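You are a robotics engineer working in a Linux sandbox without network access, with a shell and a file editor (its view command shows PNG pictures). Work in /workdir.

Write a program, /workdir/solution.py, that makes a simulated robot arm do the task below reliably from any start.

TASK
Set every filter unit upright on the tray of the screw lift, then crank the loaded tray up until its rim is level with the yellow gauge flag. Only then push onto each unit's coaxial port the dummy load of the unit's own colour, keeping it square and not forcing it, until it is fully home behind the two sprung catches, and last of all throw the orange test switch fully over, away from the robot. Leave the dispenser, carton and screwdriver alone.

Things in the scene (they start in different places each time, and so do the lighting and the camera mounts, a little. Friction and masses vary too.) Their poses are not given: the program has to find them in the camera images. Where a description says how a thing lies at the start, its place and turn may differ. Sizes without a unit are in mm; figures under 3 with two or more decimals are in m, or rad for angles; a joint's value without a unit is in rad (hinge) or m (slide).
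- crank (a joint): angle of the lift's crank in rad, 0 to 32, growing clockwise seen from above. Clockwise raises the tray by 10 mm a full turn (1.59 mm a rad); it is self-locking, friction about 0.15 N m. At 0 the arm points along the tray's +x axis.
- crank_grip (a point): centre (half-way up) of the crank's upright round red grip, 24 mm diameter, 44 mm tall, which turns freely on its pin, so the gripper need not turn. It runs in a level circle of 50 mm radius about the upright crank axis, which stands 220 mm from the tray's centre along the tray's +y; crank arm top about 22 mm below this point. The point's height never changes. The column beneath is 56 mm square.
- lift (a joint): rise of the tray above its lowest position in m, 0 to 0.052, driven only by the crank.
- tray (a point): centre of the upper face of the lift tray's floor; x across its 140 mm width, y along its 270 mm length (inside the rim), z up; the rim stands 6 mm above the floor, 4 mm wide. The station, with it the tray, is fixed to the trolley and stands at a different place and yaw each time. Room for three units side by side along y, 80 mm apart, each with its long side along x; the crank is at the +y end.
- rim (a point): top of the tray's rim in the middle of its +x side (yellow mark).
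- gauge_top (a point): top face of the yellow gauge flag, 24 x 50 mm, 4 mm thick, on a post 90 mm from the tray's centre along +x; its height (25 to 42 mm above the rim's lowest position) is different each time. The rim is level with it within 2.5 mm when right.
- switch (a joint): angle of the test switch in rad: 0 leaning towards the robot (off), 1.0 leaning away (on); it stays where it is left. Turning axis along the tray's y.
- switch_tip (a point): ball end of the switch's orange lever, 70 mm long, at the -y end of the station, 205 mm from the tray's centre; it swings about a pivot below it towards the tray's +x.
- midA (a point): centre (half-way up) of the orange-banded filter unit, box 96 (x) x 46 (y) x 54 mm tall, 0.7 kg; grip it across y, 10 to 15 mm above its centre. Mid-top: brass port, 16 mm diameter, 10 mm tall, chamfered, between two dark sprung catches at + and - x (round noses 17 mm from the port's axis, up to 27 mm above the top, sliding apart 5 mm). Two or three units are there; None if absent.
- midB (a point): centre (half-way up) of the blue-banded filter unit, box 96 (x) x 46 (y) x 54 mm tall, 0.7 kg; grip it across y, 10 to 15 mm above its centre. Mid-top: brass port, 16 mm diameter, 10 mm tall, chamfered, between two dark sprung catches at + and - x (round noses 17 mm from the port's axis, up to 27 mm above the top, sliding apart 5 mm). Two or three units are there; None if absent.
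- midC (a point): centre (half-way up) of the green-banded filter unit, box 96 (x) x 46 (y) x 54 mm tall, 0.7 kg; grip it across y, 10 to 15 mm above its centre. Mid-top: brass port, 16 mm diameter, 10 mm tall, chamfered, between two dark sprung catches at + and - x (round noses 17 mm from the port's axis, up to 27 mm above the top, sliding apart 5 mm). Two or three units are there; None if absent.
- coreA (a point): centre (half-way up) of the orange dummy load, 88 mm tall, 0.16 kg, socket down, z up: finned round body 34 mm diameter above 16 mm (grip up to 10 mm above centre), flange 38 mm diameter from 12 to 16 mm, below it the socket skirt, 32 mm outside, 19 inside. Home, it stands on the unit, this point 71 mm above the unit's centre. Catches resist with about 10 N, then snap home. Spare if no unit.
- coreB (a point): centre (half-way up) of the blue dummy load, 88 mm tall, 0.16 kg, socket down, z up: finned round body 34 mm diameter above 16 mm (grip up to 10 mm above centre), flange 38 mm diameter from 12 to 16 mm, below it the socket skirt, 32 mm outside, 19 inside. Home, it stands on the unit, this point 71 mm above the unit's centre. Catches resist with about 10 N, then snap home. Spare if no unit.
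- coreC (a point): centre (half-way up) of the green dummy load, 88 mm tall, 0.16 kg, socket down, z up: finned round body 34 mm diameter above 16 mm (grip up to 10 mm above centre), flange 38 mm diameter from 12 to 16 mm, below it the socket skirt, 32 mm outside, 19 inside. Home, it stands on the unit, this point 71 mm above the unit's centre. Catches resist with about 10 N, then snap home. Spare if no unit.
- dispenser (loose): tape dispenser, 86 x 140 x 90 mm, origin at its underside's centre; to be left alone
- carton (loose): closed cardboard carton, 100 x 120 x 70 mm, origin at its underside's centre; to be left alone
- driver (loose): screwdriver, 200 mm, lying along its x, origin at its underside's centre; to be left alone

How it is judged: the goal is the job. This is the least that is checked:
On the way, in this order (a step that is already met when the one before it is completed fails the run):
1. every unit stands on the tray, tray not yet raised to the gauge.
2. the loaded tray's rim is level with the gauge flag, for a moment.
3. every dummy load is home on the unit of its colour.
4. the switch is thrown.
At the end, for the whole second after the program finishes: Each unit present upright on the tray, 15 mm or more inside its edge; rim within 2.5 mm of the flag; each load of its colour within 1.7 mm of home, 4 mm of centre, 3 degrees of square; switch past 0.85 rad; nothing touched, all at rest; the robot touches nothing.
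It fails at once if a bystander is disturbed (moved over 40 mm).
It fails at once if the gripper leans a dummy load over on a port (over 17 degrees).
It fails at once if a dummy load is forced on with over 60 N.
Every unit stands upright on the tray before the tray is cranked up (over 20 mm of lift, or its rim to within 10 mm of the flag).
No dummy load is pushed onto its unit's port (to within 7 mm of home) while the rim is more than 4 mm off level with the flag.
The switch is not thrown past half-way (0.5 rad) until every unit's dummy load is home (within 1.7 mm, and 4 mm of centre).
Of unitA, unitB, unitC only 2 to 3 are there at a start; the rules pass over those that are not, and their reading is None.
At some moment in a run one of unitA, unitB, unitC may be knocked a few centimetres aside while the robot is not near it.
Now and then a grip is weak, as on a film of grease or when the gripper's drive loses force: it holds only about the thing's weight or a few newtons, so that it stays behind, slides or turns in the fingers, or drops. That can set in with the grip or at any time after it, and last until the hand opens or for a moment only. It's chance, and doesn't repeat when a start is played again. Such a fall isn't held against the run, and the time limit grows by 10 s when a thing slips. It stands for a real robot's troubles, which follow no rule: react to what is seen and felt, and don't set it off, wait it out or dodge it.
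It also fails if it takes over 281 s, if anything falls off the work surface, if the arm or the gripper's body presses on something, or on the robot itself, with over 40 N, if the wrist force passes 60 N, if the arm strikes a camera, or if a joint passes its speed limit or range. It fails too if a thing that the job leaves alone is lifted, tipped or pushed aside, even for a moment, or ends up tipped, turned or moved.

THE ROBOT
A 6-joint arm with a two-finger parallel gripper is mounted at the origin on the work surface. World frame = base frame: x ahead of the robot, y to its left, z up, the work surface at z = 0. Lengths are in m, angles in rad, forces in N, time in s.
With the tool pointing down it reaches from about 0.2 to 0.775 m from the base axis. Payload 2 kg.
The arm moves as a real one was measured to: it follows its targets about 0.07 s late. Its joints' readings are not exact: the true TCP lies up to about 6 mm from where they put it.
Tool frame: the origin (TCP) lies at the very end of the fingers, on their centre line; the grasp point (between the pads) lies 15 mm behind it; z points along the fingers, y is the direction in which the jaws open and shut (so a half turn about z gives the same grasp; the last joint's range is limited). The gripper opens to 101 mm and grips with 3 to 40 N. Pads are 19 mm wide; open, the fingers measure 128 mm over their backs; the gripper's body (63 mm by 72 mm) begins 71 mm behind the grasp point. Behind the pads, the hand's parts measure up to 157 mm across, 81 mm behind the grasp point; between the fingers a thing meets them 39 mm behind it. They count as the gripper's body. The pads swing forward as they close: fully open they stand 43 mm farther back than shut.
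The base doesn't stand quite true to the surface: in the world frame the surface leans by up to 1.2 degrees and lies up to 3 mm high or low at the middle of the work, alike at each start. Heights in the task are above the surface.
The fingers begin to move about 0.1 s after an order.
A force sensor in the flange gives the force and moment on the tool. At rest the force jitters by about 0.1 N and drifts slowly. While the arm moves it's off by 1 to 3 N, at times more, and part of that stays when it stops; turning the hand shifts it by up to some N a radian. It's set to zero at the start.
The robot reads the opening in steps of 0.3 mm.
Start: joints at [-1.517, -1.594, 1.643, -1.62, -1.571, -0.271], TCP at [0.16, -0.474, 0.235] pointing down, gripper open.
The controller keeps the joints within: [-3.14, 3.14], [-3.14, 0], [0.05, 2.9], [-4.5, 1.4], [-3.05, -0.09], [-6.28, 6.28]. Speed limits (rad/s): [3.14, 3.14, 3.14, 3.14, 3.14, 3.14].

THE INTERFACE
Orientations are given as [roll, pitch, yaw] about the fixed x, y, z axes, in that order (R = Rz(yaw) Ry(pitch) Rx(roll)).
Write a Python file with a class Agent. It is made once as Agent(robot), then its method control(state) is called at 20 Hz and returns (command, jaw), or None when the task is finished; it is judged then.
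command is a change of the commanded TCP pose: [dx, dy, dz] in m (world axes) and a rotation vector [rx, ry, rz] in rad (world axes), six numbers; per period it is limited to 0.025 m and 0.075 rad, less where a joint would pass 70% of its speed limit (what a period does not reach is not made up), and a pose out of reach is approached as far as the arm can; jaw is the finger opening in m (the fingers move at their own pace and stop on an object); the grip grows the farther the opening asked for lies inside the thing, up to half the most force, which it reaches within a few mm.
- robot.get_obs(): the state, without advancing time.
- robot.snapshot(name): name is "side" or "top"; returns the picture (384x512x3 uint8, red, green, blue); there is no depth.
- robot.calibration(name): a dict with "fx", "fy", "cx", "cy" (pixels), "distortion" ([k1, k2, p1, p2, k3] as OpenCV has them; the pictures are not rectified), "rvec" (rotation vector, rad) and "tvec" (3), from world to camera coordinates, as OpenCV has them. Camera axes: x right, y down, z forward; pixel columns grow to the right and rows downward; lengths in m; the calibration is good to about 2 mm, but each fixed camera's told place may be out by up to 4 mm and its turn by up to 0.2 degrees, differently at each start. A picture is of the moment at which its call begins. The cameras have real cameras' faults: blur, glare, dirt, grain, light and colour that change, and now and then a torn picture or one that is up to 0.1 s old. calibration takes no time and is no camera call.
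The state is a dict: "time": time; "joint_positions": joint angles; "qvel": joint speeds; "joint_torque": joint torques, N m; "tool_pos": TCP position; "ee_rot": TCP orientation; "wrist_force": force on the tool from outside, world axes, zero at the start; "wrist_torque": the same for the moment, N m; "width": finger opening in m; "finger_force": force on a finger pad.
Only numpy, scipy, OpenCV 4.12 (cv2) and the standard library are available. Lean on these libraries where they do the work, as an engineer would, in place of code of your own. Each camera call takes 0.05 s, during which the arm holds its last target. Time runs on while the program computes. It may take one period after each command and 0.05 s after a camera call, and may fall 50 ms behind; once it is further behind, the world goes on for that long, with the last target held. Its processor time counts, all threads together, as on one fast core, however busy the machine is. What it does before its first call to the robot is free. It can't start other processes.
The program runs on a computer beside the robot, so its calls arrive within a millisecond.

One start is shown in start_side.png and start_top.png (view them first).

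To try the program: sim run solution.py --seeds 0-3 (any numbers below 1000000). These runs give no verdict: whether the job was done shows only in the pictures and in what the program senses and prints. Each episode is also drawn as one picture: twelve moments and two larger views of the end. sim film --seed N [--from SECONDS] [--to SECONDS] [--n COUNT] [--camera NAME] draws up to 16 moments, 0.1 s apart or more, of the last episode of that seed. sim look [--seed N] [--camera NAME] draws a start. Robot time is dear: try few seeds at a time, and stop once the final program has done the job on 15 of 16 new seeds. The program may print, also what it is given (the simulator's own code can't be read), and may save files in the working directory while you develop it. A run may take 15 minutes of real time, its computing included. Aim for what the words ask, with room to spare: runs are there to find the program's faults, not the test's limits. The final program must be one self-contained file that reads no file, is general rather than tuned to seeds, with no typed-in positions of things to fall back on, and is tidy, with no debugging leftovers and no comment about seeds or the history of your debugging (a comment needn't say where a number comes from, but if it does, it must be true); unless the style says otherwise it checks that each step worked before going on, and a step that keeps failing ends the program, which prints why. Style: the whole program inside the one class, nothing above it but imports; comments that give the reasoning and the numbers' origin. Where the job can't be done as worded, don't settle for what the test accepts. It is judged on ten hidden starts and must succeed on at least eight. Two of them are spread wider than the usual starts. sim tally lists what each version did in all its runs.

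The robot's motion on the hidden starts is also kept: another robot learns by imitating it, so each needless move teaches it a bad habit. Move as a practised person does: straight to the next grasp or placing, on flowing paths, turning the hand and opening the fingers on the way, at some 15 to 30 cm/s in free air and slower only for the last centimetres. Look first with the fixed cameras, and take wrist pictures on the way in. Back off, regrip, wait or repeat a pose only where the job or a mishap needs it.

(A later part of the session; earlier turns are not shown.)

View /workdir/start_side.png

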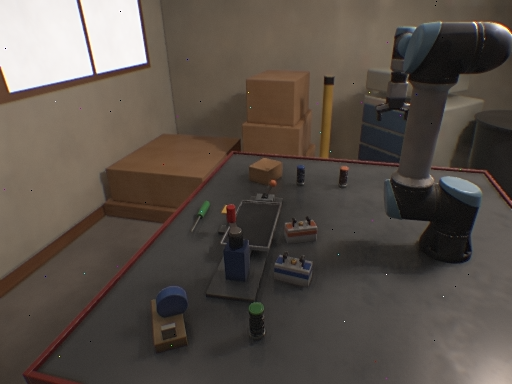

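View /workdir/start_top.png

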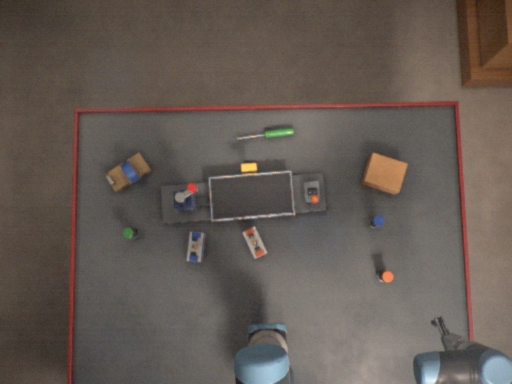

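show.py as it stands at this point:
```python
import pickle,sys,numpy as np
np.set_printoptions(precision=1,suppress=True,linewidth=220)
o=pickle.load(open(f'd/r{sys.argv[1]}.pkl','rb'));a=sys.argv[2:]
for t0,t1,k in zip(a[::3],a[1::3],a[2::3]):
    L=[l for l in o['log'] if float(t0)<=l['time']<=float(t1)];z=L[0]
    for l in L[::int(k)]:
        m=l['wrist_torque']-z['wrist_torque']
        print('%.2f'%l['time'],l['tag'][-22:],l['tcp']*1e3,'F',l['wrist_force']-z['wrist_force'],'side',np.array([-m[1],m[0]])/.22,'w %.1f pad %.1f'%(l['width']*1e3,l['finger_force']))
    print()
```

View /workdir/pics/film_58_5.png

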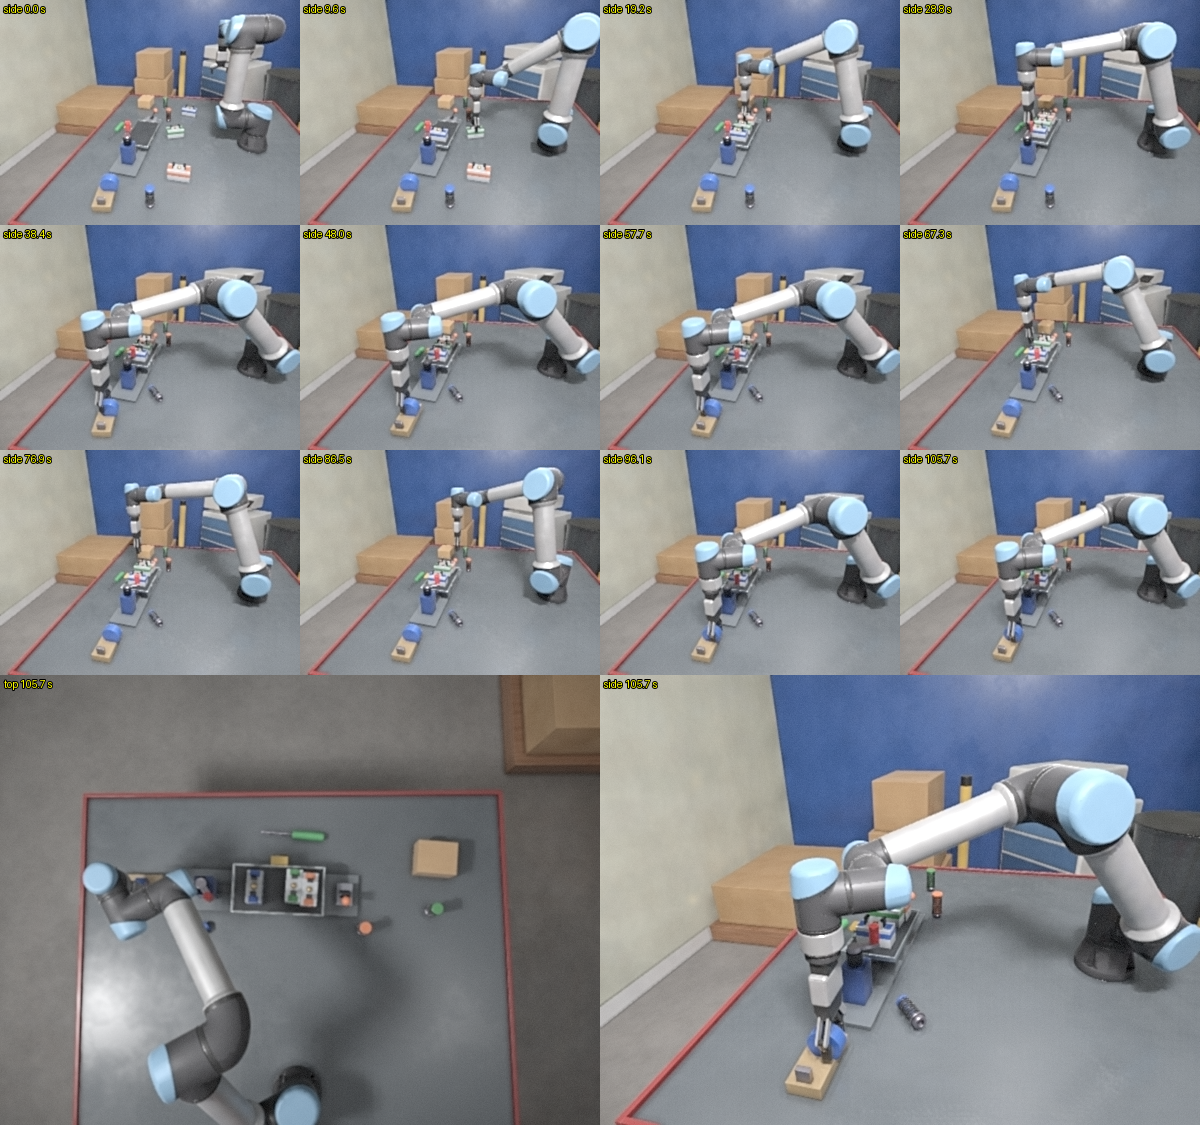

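```bash
cd /workdir && cat > t1.py <<'E'
import pickle,numpy as np
np.set_printoptions(precision=2,suppress=True,linewidth=220)
for k in ('525806','248562'):
    o=pickle.load(open(f'd/r{k}.pkl','rb'))
    last=None
    for t,n,g,(p,q,c),b in o['notes']:
        if n in('LOAD','FALLEN_LOAD') and (t<1 or 28<t<60) and q>0.55: print(k,'%.1f'%t,n,p*(1e3,1e3,57.3),'q %.2f'%q,c[0],b>0)
E
python3 t1.py; python3 show.py 525806 15 30 4 | head -80
```

```text
525806 0.0 LOAD [ 488.43 -209.68    0.  ] q 0.98 [0.42 0.88 0.84] False
525806 0.0 LOAD [464.06 490.57   0.  ] q 0.87 [ 0.5  -0.16 -0.43] False
525806 0.0 LOAD [ 542.74 -426.55    0.  ] q 0.97 [ 0.29 -0.53  0.25] False
525806 30.9 LOAD [ 488.58 -209.48    0.  ] q 0.98 [0.43 0.89 0.84] False
525806 30.9 LOAD [464.12 491.68   0.  ] q 0.88 [ 0.51 -0.16 -0.43] False
525806 30.9 LOAD [ 542.63 -426.57    0.  ] q 0.98 [ 0.25 -0.45  0.21] False
525806 33.5 LOAD [ 488.59 -209.55    0.  ] q 0.98 [0.43 0.88 0.85] False
525806 33.5 LOAD [ 542.64 -426.57    0.  ] q 0.97 [ 0.31 -0.55  0.26] False
525806 36.1 LOAD [642.87 470.19   0.  ] q 0.59 [ 0.36 -0.25 -0.7 ] False
525806 36.1 LOAD [611.72 465.11   0.  ] q 0.74 [ 0.38 -0.26 -0.71] False
525806 36.1 LOAD [610.71 464.77   0.  ] q 0.66 [ 0.37 -0.26 -0.71] False
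525806 36.1 LOAD [643.4  471.61   0.  ] q 0.81 [ 0.36 -0.25 -0.7 ] False
525806 36.1 LOAD [ 488.58 -209.49    0.  ] q 0.98 [0.42 0.89 0.84] False
525806 36.1 LOAD [ 542.67 -426.43    0.  ] q 0.97 [ 0.22 -0.4   0.18] False
525806 39.3 LOAD [ 488.62 -209.58    0.  ] q 0.98 [0.44 0.9  0.86] False
525806 39.3 LOAD [ 542.64 -426.49    0.  ] q 0.97 [ 0.31 -0.56  0.27] False
525806 47.9 LOAD [ 488.69 -209.62    0.  ] q 0.98 [0.44 0.9  0.86] False
525806 47.9 LOAD [ 542.66 -426.48    0.  ] q 0.97 [ 0.31 -0.56  0.27] False
525806 48.3 LOAD [ 488.73 -209.65    0.  ] q 0.98 [0.43 0.9  0.86] False
525806 48.3 LOAD [ 542.64 -426.5     0.  ] q 0.97 [ 0.31 -0.56  0.26] False
525806 50.8 LOAD [ 488.71 -209.66    0.  ] q 0.98 [0.44 0.9  0.86] False
525806 50.8 LOAD [ 542.65 -426.48    0.  ] q 0.97 [ 0.31 -0.56  0.27] False
525806 57.6 LOAD [ 488.72 -209.66    0.  ] q 0.98 [0.44 0.9  0.86] False
525806 57.6 LOAD [ 542.66 -426.51    0.  ] q 0.97 [ 0.32 -0.56  0.27] False
525806 57.9 LOAD [ 488.72 -209.65    0.  ] q 0.98 [0.44 0.9  0.86] False
525806 57.9 LOAD [ 542.65 -426.51    0.  ] q 0.97 [ 0.31 -0.56  0.26] False
248562 0.0 LOAD [377.79 212.81   0.  ] q 0.98 [0.5  1.15 1.08] False
248562 0.0 LOAD [ 406.29 -168.04    0.  ] q 0.96 [ 0.37 -0.31 -0.92] False
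248562 0.0 LOAD [322.06 336.33   0.  ] q 0.94 [ 0.38 -0.61  0.32] False
248562 31.2 LOAD [ 406.45 -168.1     0.  ] q 0.94 [ 0.29 -0.29 -0.75] False
248562 31.2 LOAD [322.03 336.28   0.  ] q 0.91 [ 0.37 -0.56  0.32] False
248562 33.9 LOAD [ 406.47 -168.31    0.  ] q 0.96 [ 0.36 -0.33 -0.94] False
248562 36.5 LOAD [694.68  42.15   0.  ] q 0.91 [0.57 0.5  1.18] False
248562 36.5 LOAD [ 406.41 -168.28    0.  ] q 0.96 [ 0.35 -0.31 -0.89] False
248562 36.5 LOAD [321.87 336.23   0.  ] q 0.94 [ 0.36 -0.58  0.29] False
248562 40.0 LOAD [322.52 336.     0.  ] q 0.93 [ 0.36 -0.63  0.29] False
248562 41.7 LOAD [526.59 165.68   0.  ] q 0.95 [0.44 1.05 0.99] False
248562 41.7 LOAD [321.91 336.27   0.  ] q 0.95 [ 0.36 -0.6   0.3 ] False
248562 42.7 LOAD [526.41 165.76   0.  ] q 0.95 [0.42 1.01 0.95] False
248562 44.3 LOAD [ 406.15 -168.21    0.  ] q 0.93 [ 0.23 -0.19 -0.63] False
248562 44.3 LOAD [322.37 336.13   0.  ] q 0.93 [ 0.38 -0.66  0.32] False
248562 46.1 LOAD [526.37 165.81   0.  ] q 0.96 [0.44 1.04 1.  ] False
248562 46.1 LOAD [ 406.18 -168.45    0.  ] q 0.96 [ 0.36 -0.3  -0.92] False
248562 48.8 LOAD [ 406.25 -169.1     0.  ] q 0.93 [ 0.22 -0.2  -0.6 ] False
248562 48.8 LOAD [321.78 336.22   0.  ] q 0.94 [ 0.37 -0.62  0.32] False
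15.00 nit/pick/travel/follow [429.5 253.  123.3] F [0. 0. 0.] side [-0.  0.] w 73.1 pad 0.0
15.20 nit/pick/travel/follow [394.8 295.  112.5] F [-3.6 -0.5  0.6] side [-0.4  0.4] w 73.1 pad 0.0
15.40 nit/pick/travel/follow [373.7 320.7  92.8] F [-1.7 -0.3  0.5] side [-0.6  0.6] w 73.1 pad 0.0
15.60 nit/pick/travel/follow [372.2 322.2  59.6] F [-1.6  0.2 -0.3] side [-0.   0.2] w 73.1 pad 0.0
15.80 nit/pick/travel/follow [372.  322.1  30.6] F [-1.  -0.4 -0.8] side [-0.1  0.2] w 73.1 pad 0.0
16.00 nit/pick/travel/follow [372.1 322.1  19.2] F [-1.7 -1.1  0.4] side [-0.2  0. ] w 73.1 pad 0.0
16.25 set_unit/pick/close [372.2 322.2  18. ] F [-1.6 -0.7  0. ] side [-0.1  0.1] w 61.6 pad 0.0
16.45 set_unit/pick/close [372.3 321.7  18.1] F [-2.8 -5.9  4.7] side [-1.9 -7.9] w 45.6 pad 18.5
16.65 set_down/travel/follow [371.6 321.8  19.6] F [-2.   0.1 -8.1] side [-0.3  0.3] w 45.6 pad 21.3
16.85 set_down/travel/follow [371.5 321.8  45.2] F [-1.5 -0.1 -7.9] side [0.  0.2] w 45.6 pad 21.3
17.05 set_down/travel/follow [377.6 313.1  80.7] F [-2.9  1.7 -6. ] side [-1.4  2. ] w 45.6 pad 21.4
17.25 set_down/travel/follow [402.5 273.8 100.1] F [-0.8  0.3 -5.8] side [-0.   0.3] w 45.6 pad 21.4
17.45 set_down/travel/follow [431.3 228.5 116.5] F [-1.7  0.  -7.4] side [ 0.1 -0. ] w 45.6 pad 21.4
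17.65 set_down/travel/follow [460.  183.4 132.9] F [-2.8 -0.7 -7.6] side [0.  0.2] w 45.6 pad 21.4
17.85 set_down/travel/follow [488.7 138.3 149.3] F [-2.  -1.5 -7.7] side [0.3 0.1] w 45.6 pad 21.4
18.10 set_down/travel/follow [517.5  93.1 164.9] F [-0.9  0.8 -6.2] side [0.  0.4] w 45.6 pad 21.4
18.30 set_down/travel/follow [547.1  46.5 170.6] F [-2.6  0.6 -7.5] side [0.  0.4] w 45.6 pad 21.4
18.50 set_down/travel/follow [577.   -0.5 169.9] F [-0.3 -1.8 -5.9] side [ 0.2 -0.2] w 45.6 pad 21.4
18.70 set_down/travel/follow [599.2 -35.6 150.2] F [ 0.6 -1.1 -5.9] side [ 1.2 -1.5] w 45.6 pad 21.4
18.90 set_down/travel/follow [602.8 -41.5 114.8] F [-1.7 -0.2 -6.2] side [0.1 0.2] w 45.6 pad 21.4
19.10 set_down/travel/follow [602.5 -41.3  88.1] F [-1.2 -0.4 -8.3] side [0.1 0.2] w 45.6 pad 21.4
19.30 set_down/travel/follow [602.7 -41.4  79. ] F [-0.9 -0.3 -6.2] side [0.1 0.3] w 45.6 pad 21.4
19.50 set_down/travel/follow [602.7 -41.4  72.1] F [-1.  -0.8 -6.7] side [0.2 0.1] w 45.6 pad 21.4
19.70 et_down/set_down/press [602.7 -41.4  66.5] F [-0.8  0.  -6.2] side [0.2 0.3] w 45.6 pad 21.4
19.90 _down/set_down/release [602.7 -41.4  65.9] F [-1.3 -0.2 -6. ] side [-0.4  0.5] w 45.6 pad 21.5
20.15 eel_flag/travel/follow [603.1 -41.5  67.5] F [-1.3 -0.1 -0.2] side [-0.   0.4] w 61.9 pad 0.0
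20.35 eel_flag/travel/follow [602.9 -41.4  85.5] F [-0.6 -1.  -1.6] side [ 0.1 -0. ] w 61.9 pad 0.0
20.55 eel_flag/travel/follow [603.5 -41.4 124.7] F [-1.5 -0.1  0.5] side [-0. -0.] w 61.9 pad 0.0
20.75 eel_flag/travel/follow [618.  -28.6 151.4] F [-2.4 -1.8  0.2] side [-0.7 -0.4] w 57.1 pad 0.0
20.95 eel_flag/travel/follow [656.6   7.3 153.3] F [-1.  -1.1  0.9] side [-0.1  0.1] w 31.6 pad 0.0
21.15 eel_flag/travel/follow [690.1  38.2 146.7] F [ 0.3 -0.3  2.2] side [0.8 0.9] w 6.1 pad 0.0
21.35 eel_flag/travel/follow [695.5  43.4 118.6] F [-0.5  1.   1.3] side [-0.1  0.4] w -0.0 pad 0.0
21.55 feel_flag/press [695.4  43.3 100.2] F [-1.6 -0.5  0.1] side [-0.   0.2] w -0.0 pad 0.0
21.75 feel_flag/press [695.5  43.3  94. ] F [-1.3 -0.5  0.7] side [-0.1  0.3] w -0.0 pad 0.0
21.95 feel_flag/press [695.5  43.3  89. ] F [-0.9 -0.6  0.3] side [0.1 0.2] w -0.0 pad 0.0
22.15 feel_flag/press [695.5  43.3  84.1] F [-1.4  0.5  0.7] side [-0.1  0.4] w -0.0 pad 0.0
22.35 ise_tray/travel/follow [695.4  43.3  83.3] F [-1.1  0.1  0.8] side [-0.1  0.3] w 0.0 pad 0.0
22.55 ise_tray/travel/follow [695.2  43.4  94.7] F [-1.7 -1.4 -1.8] side [ 0. -0.] w -0.0 pad 0.0
22.75 ise_tray/travel/follow [695.3  43.9 131.6] F [-0.5 -0.9 -0.1] side [ 0.2 -0.3] w -0.0 pad 0.0
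22.95 ise_tray/travel/follow [687.6  64.8 166.8] F [-1.5 -0.3 -0.3] side [ 0.2 -0.4] w 11.5 pad 0.0
23.15 ise_tray/travel/follow [671.5 108.5 197. ] F [-1.8 -0.2 -0.5] side [0.1 0. ] w 36.7 pad 0.0
23.35 ise_tray/travel/follow [654.7 154.2 222.3] F [-1.2 -1.   1.4] side [ 0.2 -0.1] w 52.0 pad 0.0
23.55 ise_tray/travel/follow [637.  202.1 225.1] F [-2.9  1.2 -0.1] side [-0.2  0.9] w 52.0 pad 0.0
23.75 ise_tray/travel/follow [630.7 218.9 202. ] F [-1.6 -0.9  0.1] side [-0.   0.3] w 52.0 pad 0.0
23.95 ise_tray/travel/follow [630.4 218.7 175.9] F [-2.3 -0.6 -0.4] side [-0.1  0.2] w 52.0 pad 0.0
24.15 raise_tray/close [630.5 218.7 167.4] F [-2.1 -1.2  0.3] side [-0.3  0.1] w 52.0 pad 0.0
24.40 raise_tray/close [630.6 218.7 167. ] F [-1.9 -0.6  0.5] side [-0.2  0.1] w 34.1 pad 0.0
24.60 raise_tray/wind [630.6 219.5 167.3] F [-1.8  2.5  2.8] side [0.1 4.5] w 23.3 pad 19.6
24.80 raise_tray/wind [628.9 219.2 167.3] F [3.1 1.8 0.8] side [6. 3.] w 23.3 pad 19.6
25.00 raise_tray/wind [621.1 218.5 167.3] F [ 3.3 -0.4  0.9] side [ 6.7 -0.3] w 23.3 pad 19.5
25.20 raise_tray/wind [607.5 220.2 167.3] F [ 4.1 -3.8  0.6] side [ 6.4 -4.9] w 23.3 pad 19.5
25.40 raise_tray/wind [589.9 228.8 167.3] F [-0.2 -7.6  2.7] side [  1.8 -10.6] w 23.3 pad 19.7
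25.60 raise_tray/wind [574.2 249.  167.3] F [-5.9 -8.8  4.5] side [ -6.6 -12.1] w 23.3 pad 19.9
25.80 raise_tray/wind [571.7 280.4 167.2] F [-7.9 -5.8  2.8] side [-9.4 -7. ] w 23.3 pad 19.8
26.00 raise_tray/wind [591.7 309.2 167.2] F [-8.4 -0.7  2.6] side [-9.2 -1.7] w 23.3 pad 19.7
26.20 raise_tray/wind [625.6 317.7 167.2] F [-7.6  4.3  3.8] side [-7.9  5.3] w 23.3 pad 19.8
26.40 raise_tray/wind [656.8 301.9 167.2] F [-0.5  8.8  2.8] side [ 1.2 12.6] w 23.3 pad 19.8
26.60 raise_tray/wind [670.  269.  167.3] F [4.  6.6 1.4] side [6.9 8.4] w 23.3 pad 19.7
26.80 raise_tray/wind [658.  235.9 167.3] F [2.7 2.3 1. ] side [7.  4.6] w 23.3 pad 19.6
27.00 raise_tray/wind [627.2 219.1 167.3] F [ 5.2 -1.2 -0.1] side [ 8.4 -1.4] w 23.3 pad 19.4
27.20 raise_tray/wind [593.1 226.6 167.3] F [ 1.  -7.1  1.6] side [ 3.7 -9.8] w 23.3 pad 19.5
27.40 raise_tray/wind [572.2 254.7 167.3] F [-6.3 -8.   2.8] side [ -6.6 -10.9] w 23.3 pad 19.8
27.60 raise_tray/wind [575.  289.8 167.2] F [-7.8 -4.9  2.4] side [-7.6 -6.2] w 23.3 pad 19.7
27.80 raise_tray/wind [600.3 314.1 167.2] F [-8.1 -0.5  3. ] side [-8.7 -1. ] w 23.3 pad 19.8
28.00 raise_tray/wind [635.2 315.7 167.2] F [-5.5  5.   4.4] side [-6.5  6.8] w 23.3 pad 19.8
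28.20 raise_tray/wind [662.8 294.  167.3] F [1.7 8.8 2.9] side [ 3.5 11.6] w 23.3 pad 19.8
28.40 raise_tray/wind [669.2 259.2 167.3] F [4.6 4.8 2.3] side [6.5 7.1] w 23.3 pad 19.7
28.60 raise_tray/wind [650.9 229.1 167.3] F [3.4 2.9 0.2] side [7.5 3.5] w 23.3 pad 19.6
28.80 raise_tray/wind [617.5 218.7 167.3] F [ 2.9 -2.8 -0.5] side [ 8.  -3.4] w 23.3 pad 19.4
29.00 raise_tray/wind [585.5 232.6 167.3] F [-0.8 -8.   1. ] side [  0.7 -11.5] w 23.3 pad 19.6
29.20 raise_tray/wind [570.4 264.4 167.2] F [-6.3 -7.3  3.4] side [-7.2 -9.3] w 23.3 pad 19.8
29.40 raise_tray/wind [580.1 298.2 167.2] F [-6.9 -4.5  2.1] side [-7.9 -5.1] w 23.3 pad 19.7
29.60 raise_tray/wind [609.7 316.9 167.2] F [-7.4  0.8  3.8] side [-8.8  0.7] w 23.3 pad 19.8
29.80 raise_tray/wind [644.2 311.9 167.2] F [-5.6  7.1  2.8] side [-4.4  9.3] w 23.3 pad 19.8
30.00 raise_tray/wind [667.1 285.1 167.3] F [3.9 8.1 3.9] side [ 5.9 11.1] w 23.3 pad 19.7
```

View /workdir/pics/film_58_2.png

```bash
cd /workdir && python3 show.py 248562 41.5 49 3 | head -80;  python3 show.py 525806 58 76 4 | grep push | head -70
```

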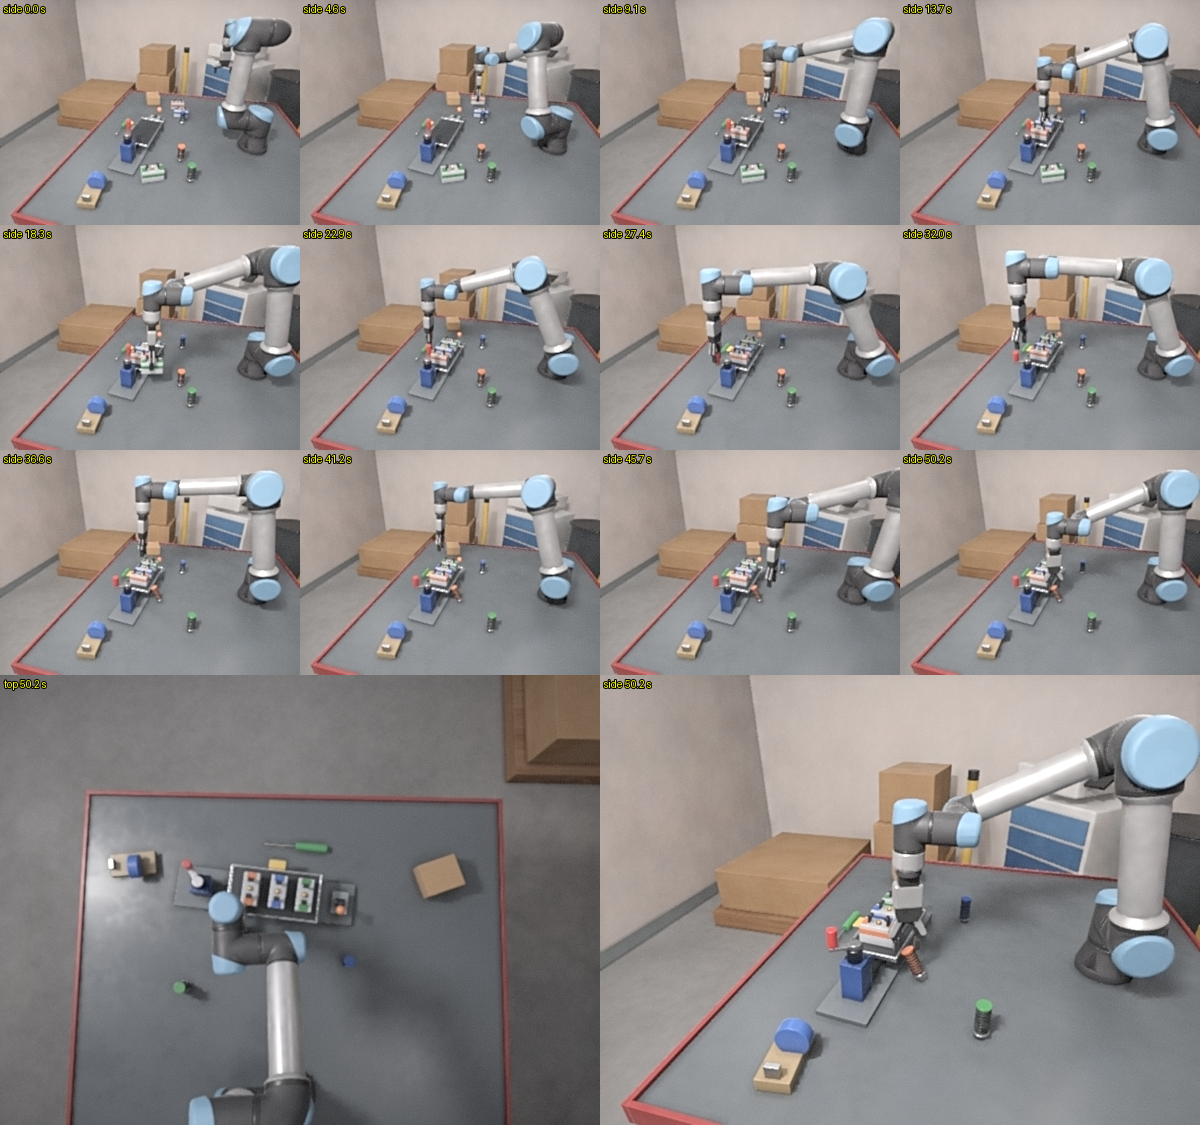

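```text
41.52 rch/search/stand_clear [ 640.1 -118.9  157.2] F [0. 0. 0.] side [-0.  0.] w 42.1 pad 0.0
41.67 oad/pick/travel/follow [ 639.9 -120.   156. ] F [0.  1.4 0.5] side [0.2 0.4] w 42.1 pad 0.0
42.23 oad/pick/travel/follow [ 639.  -117.9  157.9] F [ 0.5 -0.  -0.1] side [ 0.4 -0.1] w 42.1 pad 0.0
42.38 oad/pick/travel/follow [ 632.  -101.1  170.5] F [ 1.4 -0.9  1.2] side [ 0.5 -0.3] w 42.1 pad 0.0
42.53 oad/pick/travel/follow [618.1 -66.9 179.8] F [0.2 1.  1.3] side [0.3 0.4] w 42.1 pad 0.0
42.68 oad/pick/travel/follow [601.9 -28.1 180.2] F [ 0.1 -0.8  0. ] side [0.2 0.5] w 42.1 pad 0.0
42.88 oad/pick/travel/follow [585.5  11.3 180.1] F [ 2.2 -0.8  0.8] side [ 0.6 -0.4] w 42.1 pad 0.0
43.03 oad/pick/travel/follow [569.7  49.4 180.1] F [ 0.7 -0.8  1.3] side [0.2 0.5] w 42.1 pad 0.0
43.18 oad/pick/travel/follow [553.6  88.3 180.2] F [ 1.4 -1.3  1.4] side [0.2 0.6] w 42.1 pad 0.0
43.33 oad/pick/travel/follow [537.9 126.4 179. ] F [0.2 0.9 1.9] side [-0.1  0.8] w 42.1 pad 0.0
43.48 oad/pick/travel/follow [526.5 154.1 164.3] F [0.4 0.5 1.5] side [-0.2  1.4] w 42.1 pad 0.0
43.63 oad/pick/travel/follow [523.  161.8 137.1] F [0.7 0.  1.1] side [0.1 0.8] w 42.1 pad 0.0
43.78 oad/pick/travel/follow [522.9 162.  111.4] F [ 0.8 -0.2  1.2] side [0.2 0.5] w 42.1 pad 0.0
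43.93 oad/pick/travel/follow [522.8 161.9  87.1] F [ 0.9 -1.1 -0.3] side [0.2 0.5] w 42.1 pad 0.0
44.08 oad/pick/travel/follow [522.8 162.   72.8] F [-8.1 -0.6 35.8] side [-11.5   3.5] w 42.1 pad 18.4
44.23 oad/pick/travel/follow [523.  162.   76.1] F [ 0.2 -0.5  0.5] side [0.3 0.5] w 42.1 pad 0.0
44.43 nd_clear/travel/follow [522.8 162.   76.2] F [-0.  -0.5  0.2] side [0.2 0.5] w 42.1 pad 0.0
44.58 nd_clear/travel/follow [522.5 161.9  81.4] F [-0.5  0.3 -1.1] side [0.2 0.4] w 42.1 pad 0.0
44.73 nd_clear/travel/follow [522.7 161.9 103.9] F [-0.3  0.3 -0.3] side [0.2 0.6] w 42.1 pad 0.0
44.88 nd_clear/travel/follow [522.6 162.2 133.4] F [ 0.2 -0.8  1.1] side [0.5 0.3] w 42.1 pad 0.0
45.03 nd_clear/travel/follow [515.4 166.9 152.9] F [ 0.7 -1.2  1. ] side [0.7 0.1] w 42.1 pad 0.0
45.18 nd_clear/travel/follow [496.4 178.9 155.5] F [ 0.5 -1.2  0.8] side [0.2 0.4] w 42.1 pad 0.0
45.33 nd_clear/travel/follow [475.2 192.3 154.3] F [-0.8  0.5  0.5] side [0.2 0.5] w 42.1 pad 0.0
45.48 nd_clear/travel/follow [454.  205.8 153.1] F [-0.4  0.9 -0.5] side [0.2 0.5] w 42.1 pad 0.0
45.63 nd_clear/travel/follow [432.9 219.2 151.9] F [-0.7 -0.6  0.4] side [0.2 0.4] w 42.1 pad 0.0
45.78 nd_clear/travel/follow [412.7 232.1 150.8] F [-1.7  1.2  0.1] side [-0.1  0.7] w 42.1 pad 0.0
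45.93 rch/search/stand_clear [401.4 239.4 150.3] F [-0.3  1.7  0.5] side [-0.2  0.7] w 42.1 pad 0.0
46.08 oad/pick/travel/follow [400.  240.1 150.1] F [0.6 0.4 0.4] side [0.2 0.4] w 42.1 pad 0.0
46.66 oad/pick/travel/follow [401.2 239.4 150.1] F [-0.5  1.5 -0.1] side [-0.1  0.6] w 42.1 pad 0.0
46.81 oad/pick/travel/follow [410.  233.8 150.7] F [-1.6  1.1  0.7] side [-0.1  0.6] w 42.1 pad 0.0
46.96 oad/pick/travel/follow [425.2 224.1 151.5] F [-0.4  0.1  0.7] side [0.2 0.5] w 42.1 pad 0.0
47.11 oad/pick/travel/follow [441.1 214.  152.4] F [-0.9  1.2 -0.8] side [0.2 0.5] w 42.1 pad 0.0
47.26 oad/pick/travel/follow [456.9 204.  153.2] F [-0.4 -0.1  0.1] side [0.2 0.4] w 42.1 pad 0.0
47.41 oad/pick/travel/follow [472.7 193.9 154.1] F [-0.8 -1.6  1. ] side [0.2 0.4] w 42.1 pad 0.0
47.56 oad/pick/travel/follow [488.5 183.9 155. ] F [-0.3 -0.3  1.2] side [0.2 0.4] w 42.1 pad 0.0
47.76 oad/pick/travel/follow [504.3 173.9 155.8] F [-1.7 -0.5  1.2] side [0.1 0.5] w 42.1 pad 0.0
47.91 oad/pick/travel/follow [518.1 165.2 152.5] F [ 0.7 -0.4  1.8] side [0.6 0.2] w 42.1 pad 0.0
48.06 oad/pick/travel/follow [522.8 162.1 134.5] F [ 0.3 -1.6  1.1] side [0.4 0.4] w 42.1 pad 0.0
48.21 oad/pick/travel/follow [522.8 162.1 109.2] F [-0.7 -0.  -0.1] side [0.2 0.5] w 42.1 pad 0.0
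48.36 oad/pick/travel/follow [522.6 162.1  85.3] F [ 0.3 -1.1  0.8] side [0.1 0.5] w 42.1 pad 0.0
48.51 oad/pick/travel/follow [522.8 162.1  72.3] F [-10.7  -2.6  33. ] side [-13.4   0.1] w 42.1 pad 15.8
48.66 oad/pick/travel/follow [522.9 162.1  75.4] F [-0.2 -1.1  0.2] side [0.3 0.5] w 42.1 pad 0.0

58.43 idy/push/travel/follow [645.3 468.1  36.2] F [0. 0. 0.] side [-0.  0.] w 50.1 pad 0.0
58.63 idy/push/travel/follow [645.  468.   46.8] F [-0.7 -1.3 -2.6] side [ 0.1 -0.5] w 50.1 pad 0.0
58.83 idy/push/travel/follow [645.4 468.   84. ] F [-0.9 -0.3  1. ] side [-0.2  0.1] w 50.1 pad 0.0
59.03 idy/push/travel/follow [646.6 454.8 120.6] F [-0.6  1.1 -0.6] side [-0.2  0.9] w 45.0 pad 0.0
59.23 idy/push/travel/follow [651.3 409.9 149.1] F [ 1.4 -0.5 -0.9] side [ 0.1 -0.1] w 19.5 pad 0.0
59.43 idy/push/travel/follow [656.3 361.3 176.6] F [-0.7  0.9 -0.8] side [-0.   0.1] w 15.9 pad 0.0
59.63 idy/push/travel/follow [661.3 312.6 203.8] F [-0.1  0.9  0.5] side [ 0.3 -0.1] w 15.9 pad 0.0
59.83 idy/push/travel/follow [666.6 262.2 224.5] F [0.3 0.6 1.3] side [0.2 0.1] w 15.9 pad 0.0
60.03 idy/push/travel/follow [672.2 207.3 226.4] F [ 0.3  0.7 -0.3] side [0.5 0. ] w 15.9 pad 0.0
60.23 idy/push/travel/follow [677.8 152.4 218.3] F [ 0.3 -0.5  1.2] side [0.5 0. ] w 15.9 pad 0.0
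60.43 idy/push/travel/follow [683.4  98.  206.4] F [ 0.7 -0.8 -0.7] side [0.6 0. ] w 15.9 pad 0.0
60.63 idy/push/travel/follow [689.   43.6 194.5] F [0.7 0.8 1. ] side [0.8 0.1] w 15.9 pad 0.0
60.83 idy/push/travel/follow [693.4   1.1 177.7] F [ 1.1 -1.7  0.7] side [ 1.1 -0.9] w 15.9 pad 0.0
61.03 idy/push/travel/follow [693.8  -4.7 146.6] F [ 0.3 -0.3  0.4] side [ 0.8 -0.1] w 15.9 pad 0.0
61.23 idy/push/travel/follow [693.6  -4.5 126.5] F [ 0.5 -0.3  1.2] side [0.8 0.3] w 15.9 pad 0.0
61.43 idy/push/travel/follow [693.8  -4.5 119.3] F [ 0.7 -0.   0.6] side [0.8 0.1] w 15.9 pad 0.0
61.63 idy/push/travel/follow [693.8  -4.5 112.3] F [ 0.7 -0.2  1.2] side [0.8 0.1] w 15.9 pad 0.0
61.83 idy/push/travel/follow [693.8  -4.5 105.3] F [ 0.3 -0.2  0.8] side [0.8 0. ] w 15.9 pad 0.0
62.03 idy/push/travel/follow [693.8  -4.5  98.3] F [ 0.4 -0.8  0.6] side [ 0.8 -0. ] w 15.9 pad 0.0
62.23 idy/push/travel/follow [693.8  -4.6  91.8] F [0.4 0.9 0.1] side [1.  0.3] w 15.9 pad 0.0
62.43 tidy/push [692.3  -4.5  89.9] F [1.1 0.8 0.7] side [1.  0.2] w 15.9 pad 0.0
62.63 tidy/push [685.5  -4.1  90. ] F [ 0.6 -0.2  0.6] side [0.9 0. ] w 15.9 pad 0.0
62.83 tidy/push [678.5  -3.6  90. ] F [ 1.7 -0.3  0.5] side [ 1.2 -0. ] w 15.9 pad 0.0
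63.03 tidy/push [671.8  -3.2  90. ] F [ 5.1  0.1 -0.3] side [6.2 0.5] w 15.9 pad 1.6
63.23 tidy/push/follow [668.8  -3.   90.1] F [ 3.2  0.1 -0.2] side [4.2 0.6] w 15.9 pad 1.0
63.43 tidy/push/follow [672.4  -3.3  90. ] F [ 0.2 -0.2  0.7] side [0.8 0.1] w 15.9 pad 0.0
65.23 tidy/push/stand_clear [ 559.9 -200.2  150. ] F [1.  0.3 0.5] side [0.2 0.2] w 15.9 pad 0.0
65.53 idy/push/travel/follow [ 561.4 -197.7  150.8] F [-0.5 -1.2  0.2] side [-0.5 -0.7] w 15.9 pad 0.0
65.73 idy/push/travel/follow [ 579.9 -168.7  161.9] F [-0.8 -1.4 -0.4] side [ 0.1 -0.4] w 15.9 pad 0.0
65.93 idy/push/travel/follow [ 608.5 -123.6  178.2] F [0.3 0.6 0.6] side [ 0.3 -0. ] w 15.9 pad 0.0
66.13 idy/push/travel/follow [638.  -77.  184.1] F [-0.6 -0.3  0.1] side [ 0.4 -0.1] w 15.9 pad 0.0
66.33 idy/push/travel/follow [667.4 -30.3 183.6] F [ 2.8  0.3 -0.2] side [1.2 0.4] w 15.9 pad 0.0
66.53 idy/push/travel/follow [683.3  -5.1 167.5] F [0.3 0.6 1.4] side [1.1 0.7] w 15.9 pad 0.0
66.73 idy/push/travel/follow [683.6  -4.1 136.9] F [ 1.3  0.3 -0.7] side [0.9 0. ] w 15.9 pad 0.0
66.93 idy/push/travel/follow [683.6  -4.2 123.7] F [1.1 0.5 1.2] side [1.  0.3] w 15.9 pad 0.0
67.13 idy/push/travel/follow [683.7  -4.2 116.9] F [ 0.2 -0.4  0.2] side [0.8 0. ] w 15.9 pad 0.0
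67.33 idy/push/travel/follow [683.7  -4.2 109.9] F [1.2 0.3 0.7] side [1.  0.2] w 15.9 pad 0.0
67.53 idy/push/travel/follow [683.7  -4.2 102.9] F [0.8 0.2 1.1] side [0.8 0.2] w 15.9 pad 0.0
67.73 idy/push/travel/follow [683.7  -4.2  95.9] F [0.5 0.6 0.4] side [0.8 0.2] w 15.9 pad 0.0
67.93 idy/push/travel/follow [683.6  -4.2  90.6] F [ 0.7 -0.1  0.9] side [0.9 0.3] w 15.9 pad 0.0
68.13 tidy/push [680.6  -4.   89.9] F [ 1.6 -0.2  0.3] side [1.2 0.2] w 15.9 pad 0.0
68.33 tidy/push [673.6  -3.6  90. ] F [ 1.4 -0.5  0.4] side [ 1. -0.] w 15.9 pad 0.0
68.53 tidy/push/follow [668.8  -3.3  90.2] F [ 2.7 -0.1 -0.9] side [ 5.1 -0.2] w 15.9 pad 1.4
68.73 tidy/push/follow [671.1  -3.4  90.1] F [-0.2 -0.1  0.6] side [ 0.6 -0. ] w 15.9 pad 0.0
70.53 tidy/push/stand_clear [ 560.  -199.9  150.1] F [-0.1  0.1 -0.1] side [-0.2 -0.2] w 15.9 pad 0.0
70.83 idy/push/travel/follow [ 560.4 -199.3  150.2] F [-0.7 -0.2 -0.4] side [-0.3 -0.3] w 15.9 pad 0.0
71.03 idy/push/travel/follow [ 573.4 -178.8  158. ] F [-1. -2.  0.] side [-0.5 -0.8] w 15.9 pad 0.0
71.23 idy/push/travel/follow [ 601.3 -134.8  174.5] F [-0.6  0.6 -0.5] side [ 0.3 -0.2] w 15.9 pad 0.0
71.43 idy/push/travel/follow [630.5 -88.6 183.8] F [-0.2 -0.2  0.7] side [ 0.4 -0.1] w 15.9 pad 0.0
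71.63 idy/push/travel/follow [660.3 -41.4 184. ] F [ 0.3 -0.2 -0.5] side [0.9 0.3] w 15.9 pad 0.0
71.83 idy/push/travel/follow [681.7  -7.5 174.2] F [1.7 1.1 2.1] side [1.4 1.1] w 15.9 pad 0.0
72.03 idy/push/travel/follow [683.6  -4.  143.6] F [ 0.7 -0.4  0.2] side [0.9 0.1] w 15.9 pad 0.0
72.23 idy/push/travel/follow [683.5  -4.1 125.6] F [1.1 0.3 1.3] side [0.8 0.2] w 15.9 pad 0.0
72.43 idy/push/travel/follow [683.6  -4.1 118.6] F [1.  0.3 0.7] side [0.8 0.3] w 15.9 pad 0.0
72.63 idy/push/travel/follow [683.6  -4.1 111.6] F [-0.3  0.3  0.9] side [0.7 0.2] w 15.9 pad 0.0
72.83 idy/push/travel/follow [683.6  -4.1 104.6] F [ 0.4 -0.5  0.8] side [0.9 0. ] w 15.9 pad 0.0
73.03 idy/push/travel/follow [683.6  -4.1  97.6] F [ 0.8 -0.2  0.5] side [1.  0.1] w 15.9 pad 0.0
73.23 idy/push/travel/follow [683.6  -4.1  91.4] F [ 0.6 -0.3  0.4] side [ 0.9 -0. ] w 15.9 pad 0.0
73.43 tidy/push [682.2  -4.   89.9] F [ 1.7 -0.4  0.4] side [ 1.3 -0. ] w 15.9 pad 0.0
73.63 tidy/push [675.3  -3.6  90. ] F [0.4 0.4 0.3] side [0.9 0.1] w 15.9 pad 0.0
73.83 tidy/push/follow [668.9  -3.2  90. ] F [ 1.   0.7 -0. ] side [1.4 0.1] w 15.9 pad 0.3
74.03 tidy/push/follow [669.9  -3.2  90.1] F [0.6 1.  0. ] side [0.8 0.2] w 15.9 pad 0.0
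75.83 tidy/push/stand_clear [ 560.5 -198.8  150.4] F [-0.6 -0.1 -0.2] side [-0.5 -0.5] w 15.9 pad 0.0
```

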